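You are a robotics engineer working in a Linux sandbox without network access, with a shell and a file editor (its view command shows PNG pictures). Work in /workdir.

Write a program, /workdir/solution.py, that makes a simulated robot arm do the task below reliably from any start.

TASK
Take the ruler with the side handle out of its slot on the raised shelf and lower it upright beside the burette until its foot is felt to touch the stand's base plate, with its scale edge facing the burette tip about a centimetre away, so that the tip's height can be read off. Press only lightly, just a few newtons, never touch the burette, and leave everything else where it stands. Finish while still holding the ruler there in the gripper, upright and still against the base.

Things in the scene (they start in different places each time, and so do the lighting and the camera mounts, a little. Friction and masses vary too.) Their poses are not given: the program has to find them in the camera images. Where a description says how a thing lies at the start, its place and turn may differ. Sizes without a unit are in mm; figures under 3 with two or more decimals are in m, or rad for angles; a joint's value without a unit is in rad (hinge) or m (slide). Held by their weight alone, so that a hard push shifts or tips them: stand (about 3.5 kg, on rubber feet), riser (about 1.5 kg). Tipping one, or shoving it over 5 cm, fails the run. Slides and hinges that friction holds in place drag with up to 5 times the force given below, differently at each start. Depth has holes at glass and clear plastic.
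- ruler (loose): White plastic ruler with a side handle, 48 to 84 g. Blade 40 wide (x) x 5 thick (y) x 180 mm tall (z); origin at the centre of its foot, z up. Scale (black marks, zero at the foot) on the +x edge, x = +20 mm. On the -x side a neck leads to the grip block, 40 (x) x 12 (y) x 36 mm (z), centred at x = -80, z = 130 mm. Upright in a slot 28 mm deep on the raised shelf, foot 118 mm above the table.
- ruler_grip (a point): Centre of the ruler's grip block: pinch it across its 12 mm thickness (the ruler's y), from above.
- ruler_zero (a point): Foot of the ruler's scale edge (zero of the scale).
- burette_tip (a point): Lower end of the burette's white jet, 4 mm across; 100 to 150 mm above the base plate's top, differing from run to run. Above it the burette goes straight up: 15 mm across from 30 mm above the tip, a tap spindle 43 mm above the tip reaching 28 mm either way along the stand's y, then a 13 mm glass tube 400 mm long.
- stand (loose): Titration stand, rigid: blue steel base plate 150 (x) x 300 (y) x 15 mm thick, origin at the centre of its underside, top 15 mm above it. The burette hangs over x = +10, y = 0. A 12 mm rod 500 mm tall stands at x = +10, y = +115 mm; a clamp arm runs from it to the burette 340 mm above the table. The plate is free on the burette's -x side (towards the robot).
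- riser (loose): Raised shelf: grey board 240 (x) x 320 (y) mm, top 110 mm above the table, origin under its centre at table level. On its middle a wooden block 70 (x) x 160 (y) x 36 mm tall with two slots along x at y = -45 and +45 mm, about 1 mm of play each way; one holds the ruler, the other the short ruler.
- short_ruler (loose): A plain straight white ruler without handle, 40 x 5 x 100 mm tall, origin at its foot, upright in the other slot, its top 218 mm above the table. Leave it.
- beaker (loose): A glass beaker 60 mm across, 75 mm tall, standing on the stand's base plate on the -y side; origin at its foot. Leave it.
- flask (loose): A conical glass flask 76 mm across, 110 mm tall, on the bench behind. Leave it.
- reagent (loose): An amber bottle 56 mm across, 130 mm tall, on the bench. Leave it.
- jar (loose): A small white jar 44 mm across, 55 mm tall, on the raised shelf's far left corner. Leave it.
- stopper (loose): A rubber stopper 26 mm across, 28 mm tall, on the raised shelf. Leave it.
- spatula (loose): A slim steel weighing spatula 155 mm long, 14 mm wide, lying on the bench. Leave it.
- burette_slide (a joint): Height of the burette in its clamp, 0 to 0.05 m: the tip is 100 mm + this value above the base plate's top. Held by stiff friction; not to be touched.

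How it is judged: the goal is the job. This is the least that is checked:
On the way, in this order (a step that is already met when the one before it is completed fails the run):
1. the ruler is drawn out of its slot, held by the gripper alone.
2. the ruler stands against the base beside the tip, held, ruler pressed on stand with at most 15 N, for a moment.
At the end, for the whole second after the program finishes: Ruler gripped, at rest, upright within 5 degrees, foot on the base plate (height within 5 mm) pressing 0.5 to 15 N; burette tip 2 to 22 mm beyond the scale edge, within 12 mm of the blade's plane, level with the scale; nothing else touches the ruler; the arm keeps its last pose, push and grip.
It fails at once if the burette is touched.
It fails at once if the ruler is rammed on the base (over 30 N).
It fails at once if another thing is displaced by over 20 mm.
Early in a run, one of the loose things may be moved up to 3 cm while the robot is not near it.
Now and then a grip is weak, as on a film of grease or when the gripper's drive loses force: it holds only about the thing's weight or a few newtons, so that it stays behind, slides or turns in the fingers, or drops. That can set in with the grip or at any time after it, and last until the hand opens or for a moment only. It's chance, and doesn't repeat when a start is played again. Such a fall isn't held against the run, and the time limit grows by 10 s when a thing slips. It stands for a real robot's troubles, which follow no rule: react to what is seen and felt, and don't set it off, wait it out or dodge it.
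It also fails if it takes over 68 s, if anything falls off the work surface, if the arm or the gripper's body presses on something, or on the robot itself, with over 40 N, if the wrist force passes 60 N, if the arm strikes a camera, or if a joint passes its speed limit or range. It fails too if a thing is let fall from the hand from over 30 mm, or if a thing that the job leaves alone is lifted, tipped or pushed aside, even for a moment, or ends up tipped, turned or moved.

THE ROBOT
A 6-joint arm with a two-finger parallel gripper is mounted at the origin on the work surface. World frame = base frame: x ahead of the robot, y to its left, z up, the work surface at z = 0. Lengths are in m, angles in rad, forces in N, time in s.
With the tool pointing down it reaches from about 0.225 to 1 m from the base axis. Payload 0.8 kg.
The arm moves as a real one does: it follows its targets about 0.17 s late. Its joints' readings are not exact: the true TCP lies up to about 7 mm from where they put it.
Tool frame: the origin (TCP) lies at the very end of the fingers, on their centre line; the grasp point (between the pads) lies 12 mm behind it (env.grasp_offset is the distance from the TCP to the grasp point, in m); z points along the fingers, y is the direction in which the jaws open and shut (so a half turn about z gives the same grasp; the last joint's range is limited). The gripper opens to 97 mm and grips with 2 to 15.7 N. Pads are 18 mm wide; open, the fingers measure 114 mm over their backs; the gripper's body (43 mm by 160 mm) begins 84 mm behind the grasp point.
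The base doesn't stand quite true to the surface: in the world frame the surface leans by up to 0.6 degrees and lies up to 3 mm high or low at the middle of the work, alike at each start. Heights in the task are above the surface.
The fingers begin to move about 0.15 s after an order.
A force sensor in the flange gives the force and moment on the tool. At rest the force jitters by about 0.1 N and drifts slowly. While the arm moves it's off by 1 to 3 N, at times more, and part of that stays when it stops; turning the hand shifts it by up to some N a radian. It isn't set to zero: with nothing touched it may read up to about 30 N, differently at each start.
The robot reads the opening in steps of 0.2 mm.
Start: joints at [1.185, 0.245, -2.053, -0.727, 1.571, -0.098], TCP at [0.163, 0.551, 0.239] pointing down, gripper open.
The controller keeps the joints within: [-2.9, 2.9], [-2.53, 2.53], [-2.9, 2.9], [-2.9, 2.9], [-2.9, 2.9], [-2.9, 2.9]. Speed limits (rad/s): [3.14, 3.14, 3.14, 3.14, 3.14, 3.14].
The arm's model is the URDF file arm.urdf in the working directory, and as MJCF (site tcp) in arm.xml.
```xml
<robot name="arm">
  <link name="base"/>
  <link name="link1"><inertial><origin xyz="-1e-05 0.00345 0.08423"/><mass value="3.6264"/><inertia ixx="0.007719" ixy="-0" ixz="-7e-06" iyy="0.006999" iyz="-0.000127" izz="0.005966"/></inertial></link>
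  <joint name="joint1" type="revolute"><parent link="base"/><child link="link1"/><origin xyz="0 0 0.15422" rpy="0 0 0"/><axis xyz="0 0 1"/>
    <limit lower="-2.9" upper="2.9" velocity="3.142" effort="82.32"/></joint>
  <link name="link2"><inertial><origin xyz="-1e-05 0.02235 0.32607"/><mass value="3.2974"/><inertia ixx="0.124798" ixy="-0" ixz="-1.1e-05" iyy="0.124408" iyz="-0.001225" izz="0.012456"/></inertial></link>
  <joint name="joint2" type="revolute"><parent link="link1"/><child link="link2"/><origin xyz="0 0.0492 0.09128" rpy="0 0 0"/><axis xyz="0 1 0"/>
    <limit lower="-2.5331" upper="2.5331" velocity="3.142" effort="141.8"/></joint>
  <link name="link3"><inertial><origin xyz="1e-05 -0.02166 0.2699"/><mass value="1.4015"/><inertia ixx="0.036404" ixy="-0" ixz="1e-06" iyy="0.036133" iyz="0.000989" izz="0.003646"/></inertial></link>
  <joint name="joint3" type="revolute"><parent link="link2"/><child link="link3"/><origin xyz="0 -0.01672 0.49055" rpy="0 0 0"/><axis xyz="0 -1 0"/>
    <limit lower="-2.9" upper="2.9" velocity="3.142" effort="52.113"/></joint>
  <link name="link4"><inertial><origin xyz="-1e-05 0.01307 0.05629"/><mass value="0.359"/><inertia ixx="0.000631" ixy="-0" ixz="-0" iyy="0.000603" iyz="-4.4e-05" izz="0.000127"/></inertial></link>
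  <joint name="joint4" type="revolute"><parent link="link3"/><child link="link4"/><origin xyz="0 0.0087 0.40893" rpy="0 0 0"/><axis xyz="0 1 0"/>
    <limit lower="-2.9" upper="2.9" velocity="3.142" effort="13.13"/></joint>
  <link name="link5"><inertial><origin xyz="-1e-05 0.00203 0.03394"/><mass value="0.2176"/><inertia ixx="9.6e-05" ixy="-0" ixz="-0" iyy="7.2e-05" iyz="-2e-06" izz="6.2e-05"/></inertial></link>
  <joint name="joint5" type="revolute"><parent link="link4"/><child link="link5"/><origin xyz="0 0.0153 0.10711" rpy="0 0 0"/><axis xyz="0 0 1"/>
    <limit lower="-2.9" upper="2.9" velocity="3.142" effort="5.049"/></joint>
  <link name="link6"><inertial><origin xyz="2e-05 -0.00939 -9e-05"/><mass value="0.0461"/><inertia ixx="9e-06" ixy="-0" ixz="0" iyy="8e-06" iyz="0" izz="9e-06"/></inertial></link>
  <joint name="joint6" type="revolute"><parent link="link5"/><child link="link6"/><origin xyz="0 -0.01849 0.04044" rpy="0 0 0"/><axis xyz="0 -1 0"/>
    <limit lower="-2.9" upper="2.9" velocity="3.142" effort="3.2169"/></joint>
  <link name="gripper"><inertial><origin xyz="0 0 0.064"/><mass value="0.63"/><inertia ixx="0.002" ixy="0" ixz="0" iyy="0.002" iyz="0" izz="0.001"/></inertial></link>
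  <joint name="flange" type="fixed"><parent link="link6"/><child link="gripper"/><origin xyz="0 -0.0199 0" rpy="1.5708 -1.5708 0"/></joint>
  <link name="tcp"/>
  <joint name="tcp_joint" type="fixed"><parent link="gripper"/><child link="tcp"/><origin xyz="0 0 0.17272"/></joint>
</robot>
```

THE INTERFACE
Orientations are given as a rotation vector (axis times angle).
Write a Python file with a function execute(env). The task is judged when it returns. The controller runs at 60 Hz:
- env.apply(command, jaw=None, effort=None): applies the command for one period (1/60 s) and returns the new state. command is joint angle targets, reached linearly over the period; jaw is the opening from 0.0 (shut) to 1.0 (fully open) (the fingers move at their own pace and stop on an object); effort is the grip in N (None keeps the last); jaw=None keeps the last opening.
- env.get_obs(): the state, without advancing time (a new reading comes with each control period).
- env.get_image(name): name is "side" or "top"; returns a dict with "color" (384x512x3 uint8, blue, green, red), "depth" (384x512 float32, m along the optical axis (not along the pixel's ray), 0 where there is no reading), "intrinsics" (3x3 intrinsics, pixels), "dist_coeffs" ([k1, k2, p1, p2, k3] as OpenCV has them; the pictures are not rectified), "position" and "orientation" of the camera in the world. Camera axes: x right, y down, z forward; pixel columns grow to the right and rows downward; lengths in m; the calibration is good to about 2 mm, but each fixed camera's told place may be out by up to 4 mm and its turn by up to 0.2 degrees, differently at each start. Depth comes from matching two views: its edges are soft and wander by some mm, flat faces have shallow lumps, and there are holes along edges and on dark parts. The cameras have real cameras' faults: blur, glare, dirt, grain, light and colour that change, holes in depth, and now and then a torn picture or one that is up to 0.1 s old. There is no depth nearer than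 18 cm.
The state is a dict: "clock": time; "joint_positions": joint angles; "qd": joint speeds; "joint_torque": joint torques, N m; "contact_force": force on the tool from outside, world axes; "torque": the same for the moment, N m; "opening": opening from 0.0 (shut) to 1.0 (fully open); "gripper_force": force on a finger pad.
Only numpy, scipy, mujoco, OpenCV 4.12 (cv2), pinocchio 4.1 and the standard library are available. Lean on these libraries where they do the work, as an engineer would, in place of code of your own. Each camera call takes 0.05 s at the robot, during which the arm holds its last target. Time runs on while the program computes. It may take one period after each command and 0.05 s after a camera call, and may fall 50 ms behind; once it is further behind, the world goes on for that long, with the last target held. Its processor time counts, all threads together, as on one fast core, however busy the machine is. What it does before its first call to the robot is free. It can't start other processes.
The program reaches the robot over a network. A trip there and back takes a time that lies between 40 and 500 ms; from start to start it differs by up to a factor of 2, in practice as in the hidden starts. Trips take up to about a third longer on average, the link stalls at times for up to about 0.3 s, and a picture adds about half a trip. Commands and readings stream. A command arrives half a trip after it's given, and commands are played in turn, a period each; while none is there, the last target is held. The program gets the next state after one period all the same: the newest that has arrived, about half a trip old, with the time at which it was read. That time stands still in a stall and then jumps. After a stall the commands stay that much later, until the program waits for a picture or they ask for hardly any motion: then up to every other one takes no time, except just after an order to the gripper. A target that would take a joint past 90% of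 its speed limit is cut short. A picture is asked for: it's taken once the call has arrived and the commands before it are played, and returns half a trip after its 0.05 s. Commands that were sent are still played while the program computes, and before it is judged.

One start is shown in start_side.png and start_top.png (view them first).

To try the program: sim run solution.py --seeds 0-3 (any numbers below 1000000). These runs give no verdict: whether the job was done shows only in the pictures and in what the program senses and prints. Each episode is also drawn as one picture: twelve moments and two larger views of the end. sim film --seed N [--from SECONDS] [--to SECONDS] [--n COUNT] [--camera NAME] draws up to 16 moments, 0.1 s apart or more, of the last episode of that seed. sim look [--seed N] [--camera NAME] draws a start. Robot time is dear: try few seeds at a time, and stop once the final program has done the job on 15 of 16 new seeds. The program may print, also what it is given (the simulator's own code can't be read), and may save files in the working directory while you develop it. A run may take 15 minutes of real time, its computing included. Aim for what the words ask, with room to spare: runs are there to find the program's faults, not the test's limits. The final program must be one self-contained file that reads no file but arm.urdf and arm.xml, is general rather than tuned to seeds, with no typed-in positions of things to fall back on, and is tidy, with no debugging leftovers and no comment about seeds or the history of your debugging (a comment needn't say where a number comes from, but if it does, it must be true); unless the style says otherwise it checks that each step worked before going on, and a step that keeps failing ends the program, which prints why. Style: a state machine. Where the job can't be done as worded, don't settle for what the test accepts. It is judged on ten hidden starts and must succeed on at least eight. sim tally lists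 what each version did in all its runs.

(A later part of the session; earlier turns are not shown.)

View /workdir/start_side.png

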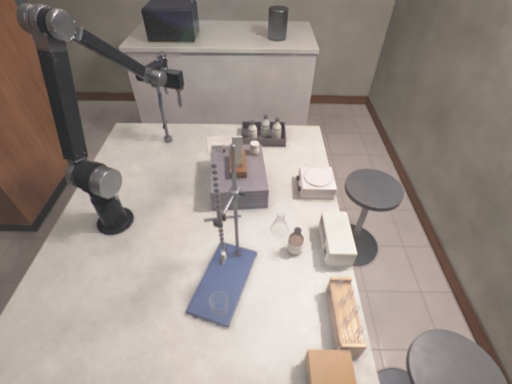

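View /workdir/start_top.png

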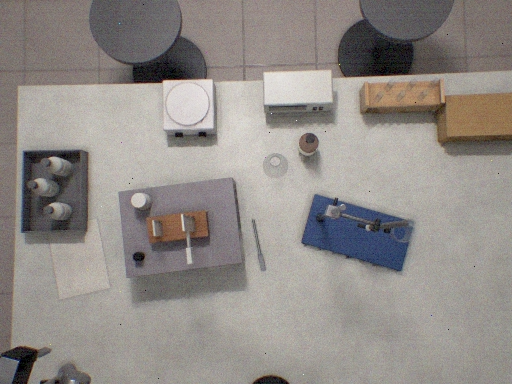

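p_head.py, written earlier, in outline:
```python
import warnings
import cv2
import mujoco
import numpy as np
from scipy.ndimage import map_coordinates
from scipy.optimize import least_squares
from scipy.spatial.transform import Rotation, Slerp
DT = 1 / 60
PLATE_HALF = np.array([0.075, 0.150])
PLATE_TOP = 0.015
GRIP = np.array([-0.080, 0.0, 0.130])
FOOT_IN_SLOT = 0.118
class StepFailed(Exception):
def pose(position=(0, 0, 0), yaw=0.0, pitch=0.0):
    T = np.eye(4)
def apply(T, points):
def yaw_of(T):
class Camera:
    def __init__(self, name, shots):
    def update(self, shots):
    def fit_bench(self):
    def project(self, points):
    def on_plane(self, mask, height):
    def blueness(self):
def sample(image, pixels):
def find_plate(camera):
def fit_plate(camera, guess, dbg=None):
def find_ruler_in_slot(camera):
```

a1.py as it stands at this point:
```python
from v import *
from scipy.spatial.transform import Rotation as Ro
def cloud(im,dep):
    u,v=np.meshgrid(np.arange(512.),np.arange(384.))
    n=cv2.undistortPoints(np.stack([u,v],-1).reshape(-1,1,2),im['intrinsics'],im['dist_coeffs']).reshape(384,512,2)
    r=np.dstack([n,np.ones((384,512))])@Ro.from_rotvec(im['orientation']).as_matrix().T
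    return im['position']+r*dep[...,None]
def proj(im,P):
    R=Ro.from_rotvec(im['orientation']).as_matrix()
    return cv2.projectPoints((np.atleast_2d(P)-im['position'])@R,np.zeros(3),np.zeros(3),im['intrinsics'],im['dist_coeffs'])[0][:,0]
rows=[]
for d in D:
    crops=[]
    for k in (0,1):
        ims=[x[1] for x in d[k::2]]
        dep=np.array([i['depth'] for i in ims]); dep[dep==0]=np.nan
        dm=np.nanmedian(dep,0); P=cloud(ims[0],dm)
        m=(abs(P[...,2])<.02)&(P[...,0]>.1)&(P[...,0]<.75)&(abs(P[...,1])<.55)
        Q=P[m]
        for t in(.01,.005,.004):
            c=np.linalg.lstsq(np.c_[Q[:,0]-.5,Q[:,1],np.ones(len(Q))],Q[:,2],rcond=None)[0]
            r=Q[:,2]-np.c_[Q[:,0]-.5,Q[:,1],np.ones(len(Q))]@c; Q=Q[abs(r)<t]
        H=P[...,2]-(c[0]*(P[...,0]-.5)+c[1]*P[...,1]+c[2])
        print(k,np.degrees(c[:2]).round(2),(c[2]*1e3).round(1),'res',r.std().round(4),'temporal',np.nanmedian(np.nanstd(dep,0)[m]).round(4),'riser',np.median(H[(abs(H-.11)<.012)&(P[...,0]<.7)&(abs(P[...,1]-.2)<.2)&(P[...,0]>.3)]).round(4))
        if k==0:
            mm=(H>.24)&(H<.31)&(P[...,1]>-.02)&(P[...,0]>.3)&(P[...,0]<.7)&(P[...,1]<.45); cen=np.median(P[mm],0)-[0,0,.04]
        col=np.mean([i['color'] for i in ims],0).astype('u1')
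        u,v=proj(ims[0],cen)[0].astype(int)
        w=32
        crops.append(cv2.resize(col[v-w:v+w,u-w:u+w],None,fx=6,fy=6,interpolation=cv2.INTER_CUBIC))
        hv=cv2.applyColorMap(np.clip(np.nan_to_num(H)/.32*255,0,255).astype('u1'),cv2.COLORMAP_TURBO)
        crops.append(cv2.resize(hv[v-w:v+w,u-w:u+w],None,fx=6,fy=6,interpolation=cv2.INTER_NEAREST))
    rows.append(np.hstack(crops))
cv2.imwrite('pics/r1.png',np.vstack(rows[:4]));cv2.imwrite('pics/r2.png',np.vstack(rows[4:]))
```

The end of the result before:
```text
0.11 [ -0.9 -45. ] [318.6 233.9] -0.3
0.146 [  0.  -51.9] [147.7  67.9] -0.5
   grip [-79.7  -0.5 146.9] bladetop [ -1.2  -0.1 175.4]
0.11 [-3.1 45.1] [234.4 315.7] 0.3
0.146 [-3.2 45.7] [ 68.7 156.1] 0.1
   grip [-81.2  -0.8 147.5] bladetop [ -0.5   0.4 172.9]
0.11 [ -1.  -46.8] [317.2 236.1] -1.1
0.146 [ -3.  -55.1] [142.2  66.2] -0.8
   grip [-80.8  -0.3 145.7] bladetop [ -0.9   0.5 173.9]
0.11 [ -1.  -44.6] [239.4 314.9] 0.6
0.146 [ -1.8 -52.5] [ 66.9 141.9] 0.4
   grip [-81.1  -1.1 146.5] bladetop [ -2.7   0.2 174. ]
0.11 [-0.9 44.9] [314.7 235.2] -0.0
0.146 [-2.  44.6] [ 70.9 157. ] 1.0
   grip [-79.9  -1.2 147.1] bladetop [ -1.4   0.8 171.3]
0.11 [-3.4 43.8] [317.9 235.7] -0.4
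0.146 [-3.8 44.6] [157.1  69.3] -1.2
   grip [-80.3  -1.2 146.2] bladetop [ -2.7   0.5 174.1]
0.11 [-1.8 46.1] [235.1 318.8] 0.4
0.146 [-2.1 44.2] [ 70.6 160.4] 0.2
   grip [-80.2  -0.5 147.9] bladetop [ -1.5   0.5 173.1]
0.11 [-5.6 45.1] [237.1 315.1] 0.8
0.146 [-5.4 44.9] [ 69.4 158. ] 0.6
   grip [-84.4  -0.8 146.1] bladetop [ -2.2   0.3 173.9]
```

```bash
cd /workdir; cat > rec.py <<'E'

class _Rec:
    def __init__(s,env): s.e=env; s.log=[]; s.ims=[]; s.grasp_offset=env.grasp_offset; s.last=None
    def get_obs(s): return s.e.get_obs()
    def apply(s,q,jaw=None,effort=None):
        o=s.e.apply(q,jaw=jaw,effort=effort); s.log.append((np.array(q),jaw,effort,o)); return o
    def get_image(s,n):
        im=s.e.get_image(n); s.ims.append((n,len(s.log),im)); return im
_ex=execute
def execute(env):
    import pickle
    r=_Rec(env)
    try: _ex(r)
    finally:
        tag='%d'%(abs(r.ims[0][2]['position'][0])*1e6); print('tag',tag)
        pickle.dump((r.log,r.ims),open('data/r%s.pkl'%tag,'wb'))
E
cat > p_x.py <<'E'

class Arm:
    def __init__(s, env):
        s.env=env; s.m=mujoco.MjModel.from_xml_path('arm.xml'); s.d=mujoco.MjData(s.m)
        s.obs=env.get_obs(); s.q=s.obs['joint_positions'].copy(); s.T=s.fk(s.q); s.jaw=1.; s.eff=15.
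    def fk(s,q):
        s.d.qpos[:]=q; mujoco.mj_kinematics(s.m,s.d); T=pose(s.d.site_xpos[0]); T[:3,:3]=s.d.site_xmat[0].reshape(3,3); return T
    def ik(s,T,q):
        q=q.copy(); J=np.zeros((6,6))
        for _ in range(20):
            C=s.fk(q); e=np.r_[T[:3,3]-C[:3,3],Rotation.from_matrix(T[:3,:3]@C[:3,:3].T).as_rotvec()]
            if abs(e).max()<1e-6: break
            mujoco.mj_comPos(s.m,s.d); mujoco.mj_jacSite(s.m,s.d,J[:3],J[3:],0); q+=np.linalg.solve(J.T@J+1e-6*np.eye(6),J.T@e)
        return q
    def step(s,T=None):
        if T is not None: s.T=T; s.q=s.ik(T,s.q)
        s.obs=s.env.apply(s.q,jaw=s.jaw,effort=s.eff)
    def wait(s,t):
        for _ in range(int(t/DT)): s.step()
    def move(s,T,t):
        A=s.T; sl=Slerp([0,1],Rotation.from_matrix([A[:3,:3],T[:3,:3]])); n=int(t/DT)
        for i in range(1,n+1):
            u=i/n; u=u**3*(10-15*u+6*u*u); X=pose(A[:3,3]+u*(T[:3,3]-A[:3,3])); X[:3,:3]=sl(min(u,1)).as_matrix(); s.step(X)
    def force(s,n=12):
        F=[]
        for _ in range(n): s.step(); F.append(s.obs['contact_force'])
        return np.mean(F,0)
def execute(env):
    np.set_printoptions(precision=3,suppress=True)
    a=Arm(env)
    shots=lambda n,k=3:[env.get_image(n) for _ in range(k)]
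    top=Camera('top',shots('top')); side=Camera('side',shots('side'))
    B=top.bench
    S=fit_plate(top,find_plate(top)[0]); R=find_ruler_in_slot(top)[0][0]
    H=pose(GRIP-[0,0,.0115]); H[:3,:3]=np.diag([1,-1,-1])
    if (a.T[:3,1]@(R@H)[:3,1])<0: H[:3,:3]=np.diag([-1,1,-1])
    print(a.T,a.obs['clock'])
    a.jaw=.55
    a.move(B@R@pose((-.06,0,.08))@H,2); a.wait(.3)
    top.update(shots('top')); shots('side')
    R=find_ruler_in_slot(top)[0][0]
    a.move(B@R@pose((0,0,.05))@H,.8)
    a.move(B@R@H,1.0); a.wait(.5)
    print(a.ik(a.T,a.q),a.q-a.obs['joint_positions'])
    shots('top');shots('side')
    f0=a.force(); a.jaw=0; a.eff=3
    for i in range(8):
        f=a.force()-f0; print(a.obs['clock'],f@R[:3,:3],a.obs['opening']*97,a.obs['gripper_force'])
    a.eff=15.7
    for i in range(4):
        f=a.force()-f0; print(a.obs['clock'],f@R[:3,:3],a.obs['opening']*97,a.obs['gripper_force'])
    a.move(pose((0,0,.04))@a.T,1.5)
    a.move(pose((0,0,.08))@a.T,.8)
    a.move(B@S@pose((-.09,.16,.24))@H,1.5)
    a.move(B@S@pose((-.07,0,.24))@H,1.2)
    a.move(B@S@pose((-.07,0,.04))@H,1.2); a.wait(.4)
    shots('top');shots('side')
    a.move(B@S@pose((-.04,0,.03))@H,1.); a.wait(.4)
    shots('top');shots('side')
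    f0=a.force()
    for i in range(600):
        a.step(pose((0,0,-.004*DT))@a.T)
        if a.obs['contact_force'][2]-f0[2]>4: break
    a.wait(1.5); print(a.force()-f0,a.T[:3,3])
    shots('top');shots('side')
E
cat p_head.py p_x.py rec.py > x.py; sim run x.py --seeds 0-1
```

```text
seed 0: ran (25.58 s, 0.4 s of it while the program computed)
  peaks (forces smoothed over 0.04 s; joint_speed as a share of its limit): {'wrist_N': 5.29, 'joint_speed': 0.37}
  printed:
    [[ 0.284  0.959 -0.001  0.163]
     [ 0.959 -0.284 -0.002  0.551]
     [-0.002 -0.    -1.     0.238]
     [ 0.     0.     0.     1.   ]] 0.0
    [ 0.509  0.248 -2.048 -0.724  1.575  0.395] [ 0.  0. -0. -0. -0.  0.]
    7.4833 [ 0.063 -0.026  0.025] 53.39420049710026 0.0
    7.6833 [ 0.053 -0.072  0.075] 31.247742336371168 0.0
    7.8833 [0.051 0.05  0.079] 12.135045567522782 2.9865001514554024
    8.0833 [0.114 0.281 0.084] 12.135045567522782 2.9994579032063484
    8.2833 [0.198 0.363 0.03 ] 12.135045567522782 3.0001335963606834
    8.4833 [0.187 0.332 0.026] 12.135045567522782 3.0000245198607445
    8.6833 [ 0.156  0.337 -0.007] 12.135045567522782 3.000055253505707
    8.8833 [ 0.181  0.317 -0.002] 12.135045567522782 3.000052683055401
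    9.0833 [ 0.104  0.704 -0.09 ] 11.983357497928749 15.69031834602356
    9.2833 [ 0.142  0.758 -0.122] 11.983357497928749 15.690676867961884
    9.45 [ 0.227  0.743 -0.207] 11.983357497928749 15.690550804138184
    9.6833 [ 0.153  0.737 -0.142] 11.983357497928749 15.690653622150421
    [-0.96   0.8    6.059] [ 0.427 -0.291  0.14 ]
    tag 454600
seed 1: ran (28.32 s, 0.14 s of it while the program computed)
  peaks (forces smoothed over 0.04 s; joint_speed as a share of its limit): {'wrist_N': 6.66, 'joint_speed': 0.37}
  printed:
    [[ 0.284  0.959 -0.001  0.163]
     [ 0.959 -0.284 -0.002  0.551]
     [-0.002 -0.    -1.     0.238]
     [ 0.     0.     0.     1.   ]] 0.0
    [ 0.202  0.118 -2.23  -0.773  1.577  0.188] [ 0.  0. -0. -0. -0.  0.]
    7.9333 [ 0.034 -0.016 -0.006] 53.39420049710026 0.0
    8.1417 [-0.008 -0.018  0.022] 33.67475144987573 0.0
    8.3417 [-0.092 -0.213  0.164] 12.741797845898923 3.00220564369738
    8.5417 [-0.034 -0.717  0.316] 12.741797845898923 3.002680583302734
    8.7417 [-0.093 -0.765  0.284] 12.741797845898923 3.0026618722695275
    8.9417 [-0.114 -0.734  0.302] 12.741797845898923 3.0027378911108826
    9.1417 [-0.119 -0.712  0.276] 12.741797845898923 3.002748268245341
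    9.3417 [-0.142 -0.685  0.297] 12.741797845898923 3.002676031410374
    9.5417 [-0.368 -1.798  1.002] 12.28673363711682 15.533437478297856
    9.7417 [-0.416 -2.183  1.5  ] 12.28673363711682 15.533269068837399
    9.9417 [-0.484 -2.155  1.506] 12.28673363711682 15.533311142062303
    10.1417 [-0.511 -2.183  1.506] 12.28673363711682 15.533412063668948
    [-1.572  0.766  7.506] [ 0.37  -0.241  0.128]
    tag 439658
seed 0 drawn, picture: /workdir/pics/film_11_0.png
seed 1 drawn, picture: /workdir/pics/film_11_1.png
2 run
```

View /workdir/pics/film_11_1.png

```bash
cd /workdir; python3 -c "import matplotlib; print('mpl')"; cat > a4.py <<'E'
import pickle,sys
from p_head import *
exec(open('p_x.py').read())
np.set_printoptions(precision=3,suppress=True,linewidth=170)
class E:
    def get_obs(s): return {'joint_positions':np.zeros(6)}
a=Arm(E())
rows=[]
for tag in ('454600','439658'):
    log,ims=pickle.load(open('data/r%s.pkl'%tag,'rb'))
    f0=log[240][3]['contact_force'];t0=log[240][3]['torque']
    if tag=='439658':
      for i in list(range(240,900,15))+list(range(900,len(log)-170,20))+list(range(len(log)-170,len(log),5)):
        q,j,e,o=log[i]; print(i,round(o['clock'],2),a.fk(q)[:3,3]*1e3,(a.fk(o['joint_positions'])-a.fk(q))[:3,3]*1e3,o['contact_force']-f0,o['torque']-t0,round(o['opening']*97,1))
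    for g in (12,18,24,30):
        r=[]
        for k in (0,3):
            c=Camera('x',[x[2] for x in ims[k:k+3]]); c.update([x[2] for x in ims[g+k:g+k+3]])
            p=a.fk(log[ims[g][1]-1][0])[:3,3]+[.05,0,0]
            u,v=c.project(p)[0].astype(int); w=48
            r.append(cv2.resize(c.color[v-w:v+w,u-w:u+w].astype('u1'),None,fx=5,fy=5,interpolation=cv2.INTER_CUBIC))
            hv=cv2.applyColorMap(np.clip(c.points[...,2]/.36*255,0,255).astype('u1'),cv2.COLORMAP_TURBO); hv[c.depth==0]=0
            r.append(cv2.resize(hv[v-w:v+w,u-w:u+w],None,fx=5,fy=5,interpolation=cv2.INTER_NEAREST))
        rows.append(np.hstack(r))
cv2.imwrite('pics/r1.png',np.vstack(rows[:4]));cv2.imwrite('pics/r2.png',np.vstack(rows[4:]))
E
python3 a4.py
```

View /workdir/pics/r1.png

View /workdir/pics/r2.png

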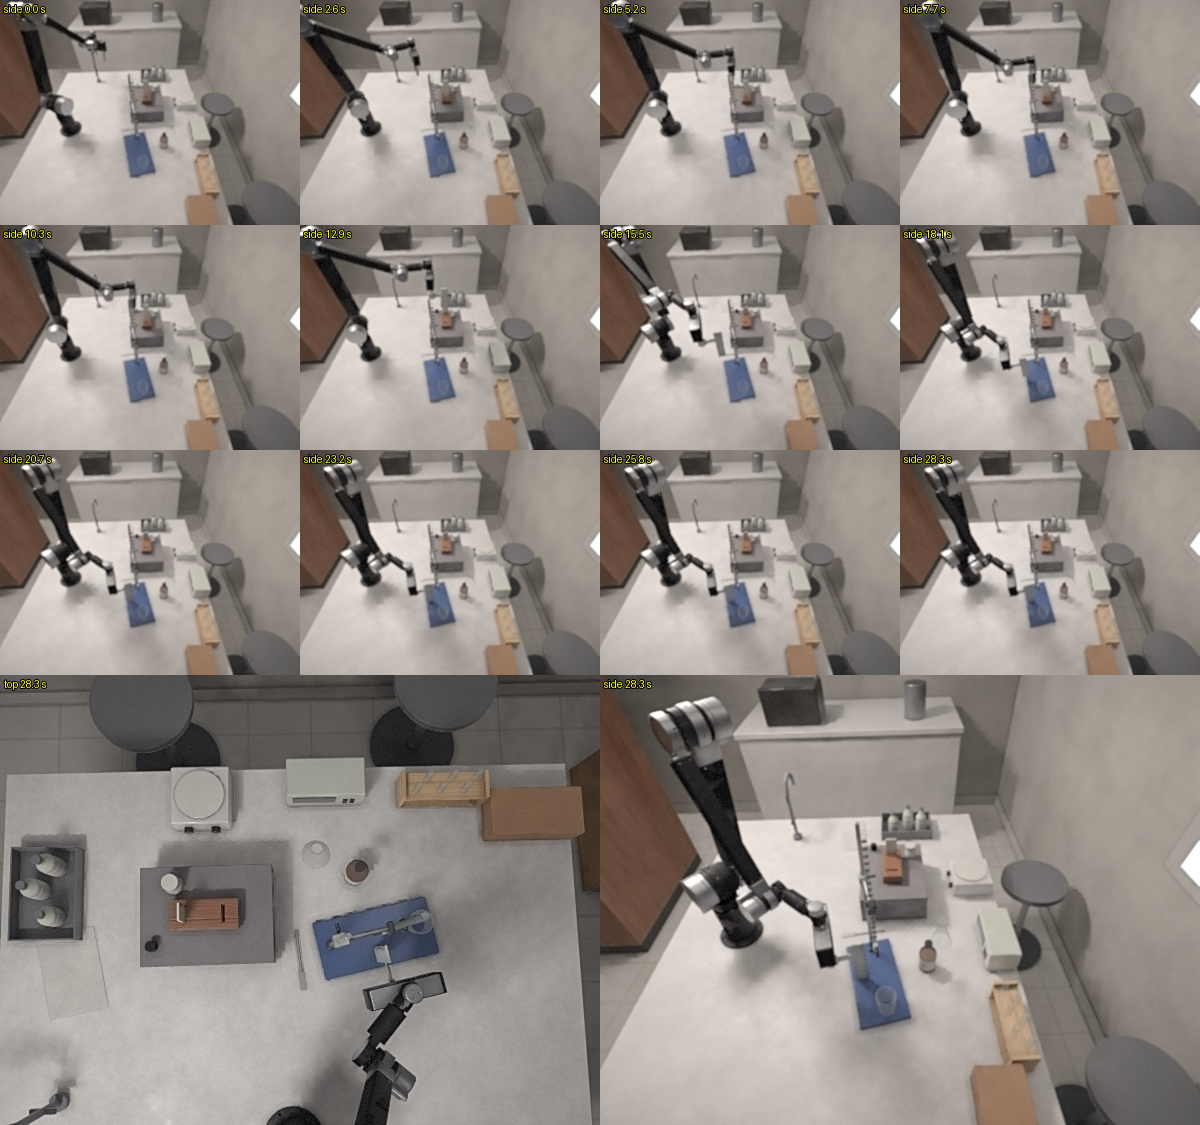

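```text
240 6.01 [474.3   156.296 234.472] [ 0.415 -0.134 10.595] [0. 0. 0.] [0. 0. 0.] 53.4
255 6.26 [474.299 156.297 234.218] [ 0.08  -0.203  1.033] [-0.11   0.317 -0.022] [-0.002  0.001 -0.001] 53.4
270 6.51 [474.299 156.297 234.218] [ 0.196 -0.182  0.342] [0.061 0.086 0.071] [-0.001  0.002  0.002] 53.4
285 7.71 [474.299 156.297 234.218] [ 0.078 -0.206  0.005] [0.107 0.283 0.108] [-0.003 -0.003  0.007] 53.4
300 7.96 [474.299 156.297 234.218] [ 0.075 -0.205  0.003] [-0.01   0.047 -0.146] [-0.003  0.001  0.006] 53.4
315 8.21 [474.299 156.297 234.218] [ 0.075 -0.206  0.002] [-0.09   0.201 -0.005] [-0.002 -0.001  0.008] 23.8
330 8.46 [474.299 156.297 234.218] [ 0.103 -0.265  0.019] [ 0.021 -0.549  0.451] [-0.169 -0.028 -0.031] 12.7
345 8.71 [474.299 156.297 234.218] [ 0.094 -0.266  0.009] [-0.034 -0.654  0.331] [-0.178 -0.017 -0.035] 12.7
360 8.96 [474.299 156.297 234.218] [ 0.097 -0.268  0.014] [-0.151 -0.467  0.313] [-0.172 -0.02  -0.037] 12.7
375 9.21 [474.299 156.297 234.218] [ 0.096 -0.268  0.012] [-0.177 -0.577  0.353] [-0.169 -0.014 -0.032] 12.7
390 9.46 [474.299 156.297 234.218] [ 0.173 -0.621  0.023] [-0.464 -1.583  1.208] [-0.537  0.038 -0.122] 12.3
405 9.71 [474.299 156.297 234.218] [ 0.183 -0.643  0.031] [-0.354 -1.949  1.491] [-0.561  0.033 -0.12 ] 12.3
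420 9.96 [474.299 156.297 234.218] [ 0.181 -0.642  0.027] [-0.418 -2.025  1.712] [-0.557  0.039 -0.121] 12.3
435 10.21 [474.299 156.297 234.25 ] [ 0.186 -0.641 -0.002] [-0.465 -1.871  1.624] [-0.561  0.043 -0.125] 12.3
450 10.46 [474.298 156.297 236.89 ] [ 0.184 -0.642 -2.644] [-0.461 -1.874  1.493] [-0.559  0.042 -0.117] 12.3
465 10.71 [474.298 156.297 245.41 ] [ -1.169  -0.942 -11.974] [ 1.047 -1.92   3.132] [-0.545 -0.346 -0.111] 12.3
480 10.96 [474.298 156.297 257.534] [ -2.106  -0.7   -15.487] [ 0.675 -0.701 -1.138] [-0.281 -0.047 -0.052] 12.1
495 11.21 [474.298 156.297 268.27 ] [ -0.562  -0.41  -11.418] [ 0.093 -1.447 -1.291] [-0.354  0.08  -0.069] 12.1
510 11.46 [474.298 156.297 273.615] [ 0.105  0.301 -5.386] [ 0.341 -0.146 -1.201] [-0.002  0.046  0.003] 12.0
525 11.71 [474.298 156.297 274.625] [ 0.05   0.155 -1.326] [ 0.275 -0.311 -1.608] [-0.008  0.06  -0.002] 12.0
540 11.96 [474.299 156.297 299.039] [ -0.344  -0.179 -23.259] [ 0.535 -0.212 -1.576] [ 0.002  0.065 -0.001] 12.0
555 12.21 [474.299 156.297 342.039] [ -0.042  -0.171 -39.592] [ 0.356  0.276 -0.962] [0.003 0.056 0.005] 12.0
570 12.46 [474.296 156.294 354.218] [  0.736  -0.006 -12.456] [ 0.178  0.209 -0.571] [-0.     0.055  0.004] 12.0
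585 12.71 [466.412 145.62  354.285] [ 7.585 10.397 -1.178] [ 0.314  0.057 -0.802] [-0.001  0.051  0.004] 12.0
600 12.96 [432.017  99.054 354.578] [33.379 45.424  2.897] [ 1.357  1.162 -0.247] [0.043 0.027 0.01 ] 12.0
615 13.2 [377.12   24.732 355.047] [54.382 72.518  2.15 ] [ 0.882  0.701 -0.186] [0.016 0.032 0.006] 12.0
630 13.46 [323.854 -47.383 355.502] [53.033 68.575  2.925] [ 0.891 -0.902 -0.81 ] [-0.025  0.053  0.004] 12.0
645 13.71 [293.2   -88.884 355.763] [33.055 41.558  3.212] [ 0.773 -0.452 -1.435] [-0.053  0.074  0.009] 12.0
660 13.96 [287.715 -96.316 355.81 ] [ 9.096 10.422  3.062] [ 0.909 -0.124 -0.7  ] [-0.073  0.069  0.008] 12.0
675 14.21 [ 291.851 -107.917  355.722] [-2.718 12.262  1.665] [ 1.647 -0.175 -0.723] [-0.033  0.051  0.011] 12.0
690 14.45 [ 307.826 -152.728  355.38 ] [-17.803  44.83   -1.388] [ 0.141  0.865 -1.524] [-0.002  0.081  0.005] 12.0
705 14.71 [ 328.177 -209.815  354.945] [-20.955  56.888  -1.363] [ 1.303  0.301 -0.92 ] [-0.023  0.04   0.007] 12.0
720 14.96 [ 340.342 -243.94   354.685] [-13.941  36.852  -1.776] [ 1.    -1.209 -1.355] [-0.063  0.043 -0.003] 12.0
735 15.21 [ 341.856 -248.188  354.338] [-3.507  7.643 -1.311] [ 1.046 -0.942 -1.692] [-0.077  0.045  0.005] 12.0
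750 15.45 [ 341.728 -248.056  330.913] [ 0.037  0.417 22.799] [ 0.977 -0.452 -1.011] [-0.03   0.061  0.004] 12.0
765 15.71 [ 341.367 -247.682  265.051] [ 2.319 -1.983 68.35 ] [ 0.635 -0.541 -1.306] [-0.026  0.065 -0.001] 12.0
780 15.95 [ 340.97  -247.271  192.605] [ 4.004 -3.619 93.804] [ 1.483 -1.095 -0.115] [-0.041  0.045 -0.001] 12.0
795 16.21 [ 340.775 -247.069  156.965] [ 3.779 -3.428 54.353] [ 0.82  -0.496 -1.341] [-0.038  0.045 -0.005] 12.0
810 16.46 [ 340.763 -247.056  154.659] [ 2.393 -2.113 10.996] [ 1.248 -0.499 -1.478] [-0.041  0.048  0.003] 12.0
825 16.7 [ 340.763 -247.056  154.659] [ 1.324 -1.089  1.953] [ 0.985 -0.655 -0.561] [-0.047  0.047 -0.002] 12.0
840 17.9 [ 342.853 -246.587  153.935] [-2.29  -0.737  0.704] [ 1.339 -0.503 -0.827] [-0.044  0.045  0.002] 12.0
855 18.15 [ 353.558 -244.19   150.228] [-12.592  -2.695   2.237] [ 1.312 -0.951 -0.627] [-0.063  0.05  -0.01 ] 12.0
870 18.39 [ 365.853 -241.435  145.97 ] [-14.282  -2.227   2.719] [ 1.368 -0.754 -1.   ] [-0.05   0.045 -0.001] 12.0
885 18.65 [ 369.986 -240.51   144.539] [-4.965 -0.854  1.096] [ 1.144 -0.648 -1.065] [-0.042  0.033 -0.007] 12.0
900 18.89 [ 369.997 -240.507  144.535] [-0.619 -0.031  0.017] [ 0.986 -0.98  -0.984] [-0.044  0.049 -0.005] 12.0
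920 20.18 [ 369.997 -240.507  144.535] [-0.007 -0.007 -0.002] [ 0.999 -1.24  -1.199] [-0.045  0.051 -0.011] 12.0
940 20.52 [ 369.997 -240.507  143.402] [ 0.172 -0.163  1.179] [ 0.904 -1.075 -0.92 ] [-0.047  0.052 -0.008] 12.0
960 20.85 [ 369.997 -240.507  142.069] [ 0.57  -0.499  1.309] [ 0.919 -1.225 -0.763] [-0.052  0.047 -0.011] 12.0
980 21.18 [ 369.997 -240.507  140.735] [ 1.077 -0.926  1.763] [ 1.146 -1.188 -0.94 ] [-0.046  0.045 -0.007] 12.0
1000 21.52 [ 369.997 -240.507  139.402] [ 1.423 -1.22   2.022] [ 1.031 -0.719 -0.67 ] [-0.045  0.044 -0.005] 12.0
1020 21.85 [ 369.997 -240.507  138.069] [ 0.18  -0.166  1.112] [ 1.427 -0.714 -0.487] [-0.044  0.048 -0.004] 12.0
1040 22.18 [ 369.997 -240.507  136.735] [ 0.031 -0.038  1.038] [ 1.308 -0.68  -0.819] [-0.047  0.043 -0.005] 12.0
1060 22.52 [ 369.997 -240.507  135.402] [ 0.002 -0.014  0.983] [ 1.237 -0.879 -0.443] [-0.047  0.037  0.002] 12.0
1080 22.85 [ 369.997 -240.507  134.069] [-0.002 -0.013  0.977] [ 1.486 -0.718 -0.593] [-0.039  0.042  0.003] 12.0
1097 23.12 [ 369.997 -240.507  132.935] [-0.004 -0.009  1.011] [ 1.045 -0.603 -0.411] [-0.053  0.046  0.002] 12.0
1102 23.22 [ 369.997 -240.507  132.602] [0.14  0.207 0.98 ] [ 1.641 -0.573 -0.482] [-0.04   0.039  0.   ] 12.0
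1107 23.3 [ 369.997 -240.507  132.269] [0.169 0.257 0.978] [ 1.379 -0.341 -0.382] [-0.041  0.04   0.005] 12.0
1112 23.38 [ 369.997 -240.507  131.935] [0.168 0.254 0.979] [ 1.421 -0.497 -0.265] [-0.041  0.037 -0.001] 12.0
1117 23.47 [ 369.997 -240.507  131.602] [0.171 0.25  0.98 ] [ 1.354 -0.521 -0.283] [-0.042  0.039  0.004] 12.0
1122 23.55 [ 369.997 -240.507  131.269] [0.17  0.251 0.981] [ 1.433 -0.402 -0.285] [-0.04   0.04   0.003] 12.0
1127 23.63 [ 369.997 -240.507  130.935] [0.172 0.252 0.981] [ 1.206 -0.558 -0.587] [-0.05   0.038  0.001] 12.0
1132 23.72 [ 369.997 -240.507  130.602] [0.173 0.254 0.981] [ 1.336 -0.611 -0.605] [-0.037  0.04  -0.001] 12.0
1137 23.8 [ 369.997 -240.507  130.269] [0.171 0.246 0.985] [ 1.435 -0.544 -0.511] [-0.04   0.041 -0.001] 12.0
1142 23.88 [ 369.997 -240.507  129.935] [0.17  0.253 0.98 ] [ 1.477 -0.484 -0.549] [-0.043  0.037 -0.002] 12.0
1147 23.97 [ 369.997 -240.507  129.602] [0.172 0.25  0.982] [ 1.638 -0.258 -0.446] [-0.042  0.041  0.001] 12.0
1152 24.05 [ 369.997 -240.507  129.269] [0.21  0.224 1.019] [ 1.124 -0.521  0.061] [-0.026  0.048  0.002] 12.0
1157 24.13 [ 369.997 -240.507  128.935] [0.404 0.064 1.225] [ 0.878 -0.5    1.23 ] [0.017 0.05  0.013] 12.0
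1162 24.21 [ 369.997 -240.507  128.602] [ 0.569 -0.064  1.439] [ 0.61  -0.461  2.208] [0.055 0.046 0.02 ] 12.0
1167 24.3 [ 369.997 -240.507  128.469] [ 0.762 -0.24   1.423] [ 0.387 -0.516  3.842] [0.068 0.069 0.022] 12.0
1172 24.38 [ 369.997 -240.507  128.469] [ 0.948 -0.392  1.276] [ 0.013 -0.233  4.696] [0.077 0.06  0.023] 12.0
1177 24.47 [ 369.997 -240.507  128.469] [ 1.064 -0.512  1.142] [-0.227 -0.445  5.797] [0.04  0.063 0.017] 12.0
1182 24.55 [ 369.997 -240.507  128.469] [ 1.118 -0.582  1.093] [-0.568 -0.457  6.317] [0.054 0.163 0.03 ] 12.0
1187 24.63 [ 369.997 -240.507  128.469] [ 1.154 -0.595  1.077] [-0.436 -0.379  6.365] [0.066 0.118 0.028] 12.0
1192 24.71 [ 369.997 -240.507  128.469] [ 1.16  -0.601  1.075] [-0.631 -0.481  6.128] [0.08  0.136 0.033] 12.0
1197 24.79 [ 369.997 -240.507  128.469] [ 1.16  -0.602  1.075] [-0.549 -0.364  6.413] [0.077 0.142 0.029] 12.0
1202 24.88 [ 369.997 -240.507  128.469] [ 1.163 -0.607  1.075] [-0.6   -0.49   6.411] [0.082 0.15  0.027] 12.0
1207 24.97 [ 369.997 -240.507  128.469] [ 1.165 -0.605  1.077] [-0.584 -0.393  6.418] [0.08  0.145 0.036] 12.0
1212 25.05 [ 369.997 -240.507  128.469] [ 1.165 -0.605  1.077] [-0.662 -0.432  6.32 ] [0.076 0.152 0.033] 12.0
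1217 25.12 [ 369.997 -240.507  128.469] [ 1.166 -0.604  1.077] [-0.779 -0.399  6.272] [0.08  0.149 0.037] 12.0
1222 25.22 [ 369.997 -240.507  128.469] [ 1.165 -0.608  1.077] [-0.578 -0.285  6.253] [0.083 0.15  0.034] 12.0
1227 25.3 [ 369.997 -240.507  128.469] [ 1.165 -0.61   1.076] [-0.623 -0.388  6.361] [0.087 0.146 0.034] 12.0
1232 25.38 [ 369.997 -240.507  128.469] [ 1.162 -0.606  1.075] [-0.544 -0.486  6.418] [0.075 0.151 0.03 ] 12.0
1237 25.47 [ 369.997 -240.507  128.469] [ 1.166 -0.606  1.075] [-0.727 -0.431  6.369] [0.079 0.148 0.028] 12.0
1242 25.55 [ 369.997 -240.507  128.469] [ 1.166 -0.61   1.077] [-0.616 -0.414  6.157] [0.081 0.147 0.031] 12.0
1247 25.63 [ 369.997 -240.507  128.469] [ 1.162 -0.606  1.072] [-0.611 -0.403  6.537] [0.08  0.15  0.034] 12.0
1252 25.72 [ 369.997 -240.507  128.469] [ 1.164 -0.607  1.077] [-0.678 -0.205  6.287] [0.08  0.144 0.033] 12.0
1257 25.8 [ 369.997 -240.507  128.469] [ 1.164 -0.606  1.076] [-0.564 -0.359  6.407] [0.078 0.148 0.032] 12.0
1262 25.88 [ 369.997 -240.507  128.469] [ 1.164 -0.603  1.075] [-0.562 -0.451  6.32 ] [0.081 0.157 0.031] 12.0
Traceback (most recent call last):
  File "<string>", line 1, in <module>
    import matplotlib; print('mpl')
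    ^^^^^^^^^^^^^^^^^
ModuleNotFoundError: No module named 'matplotlib'
```

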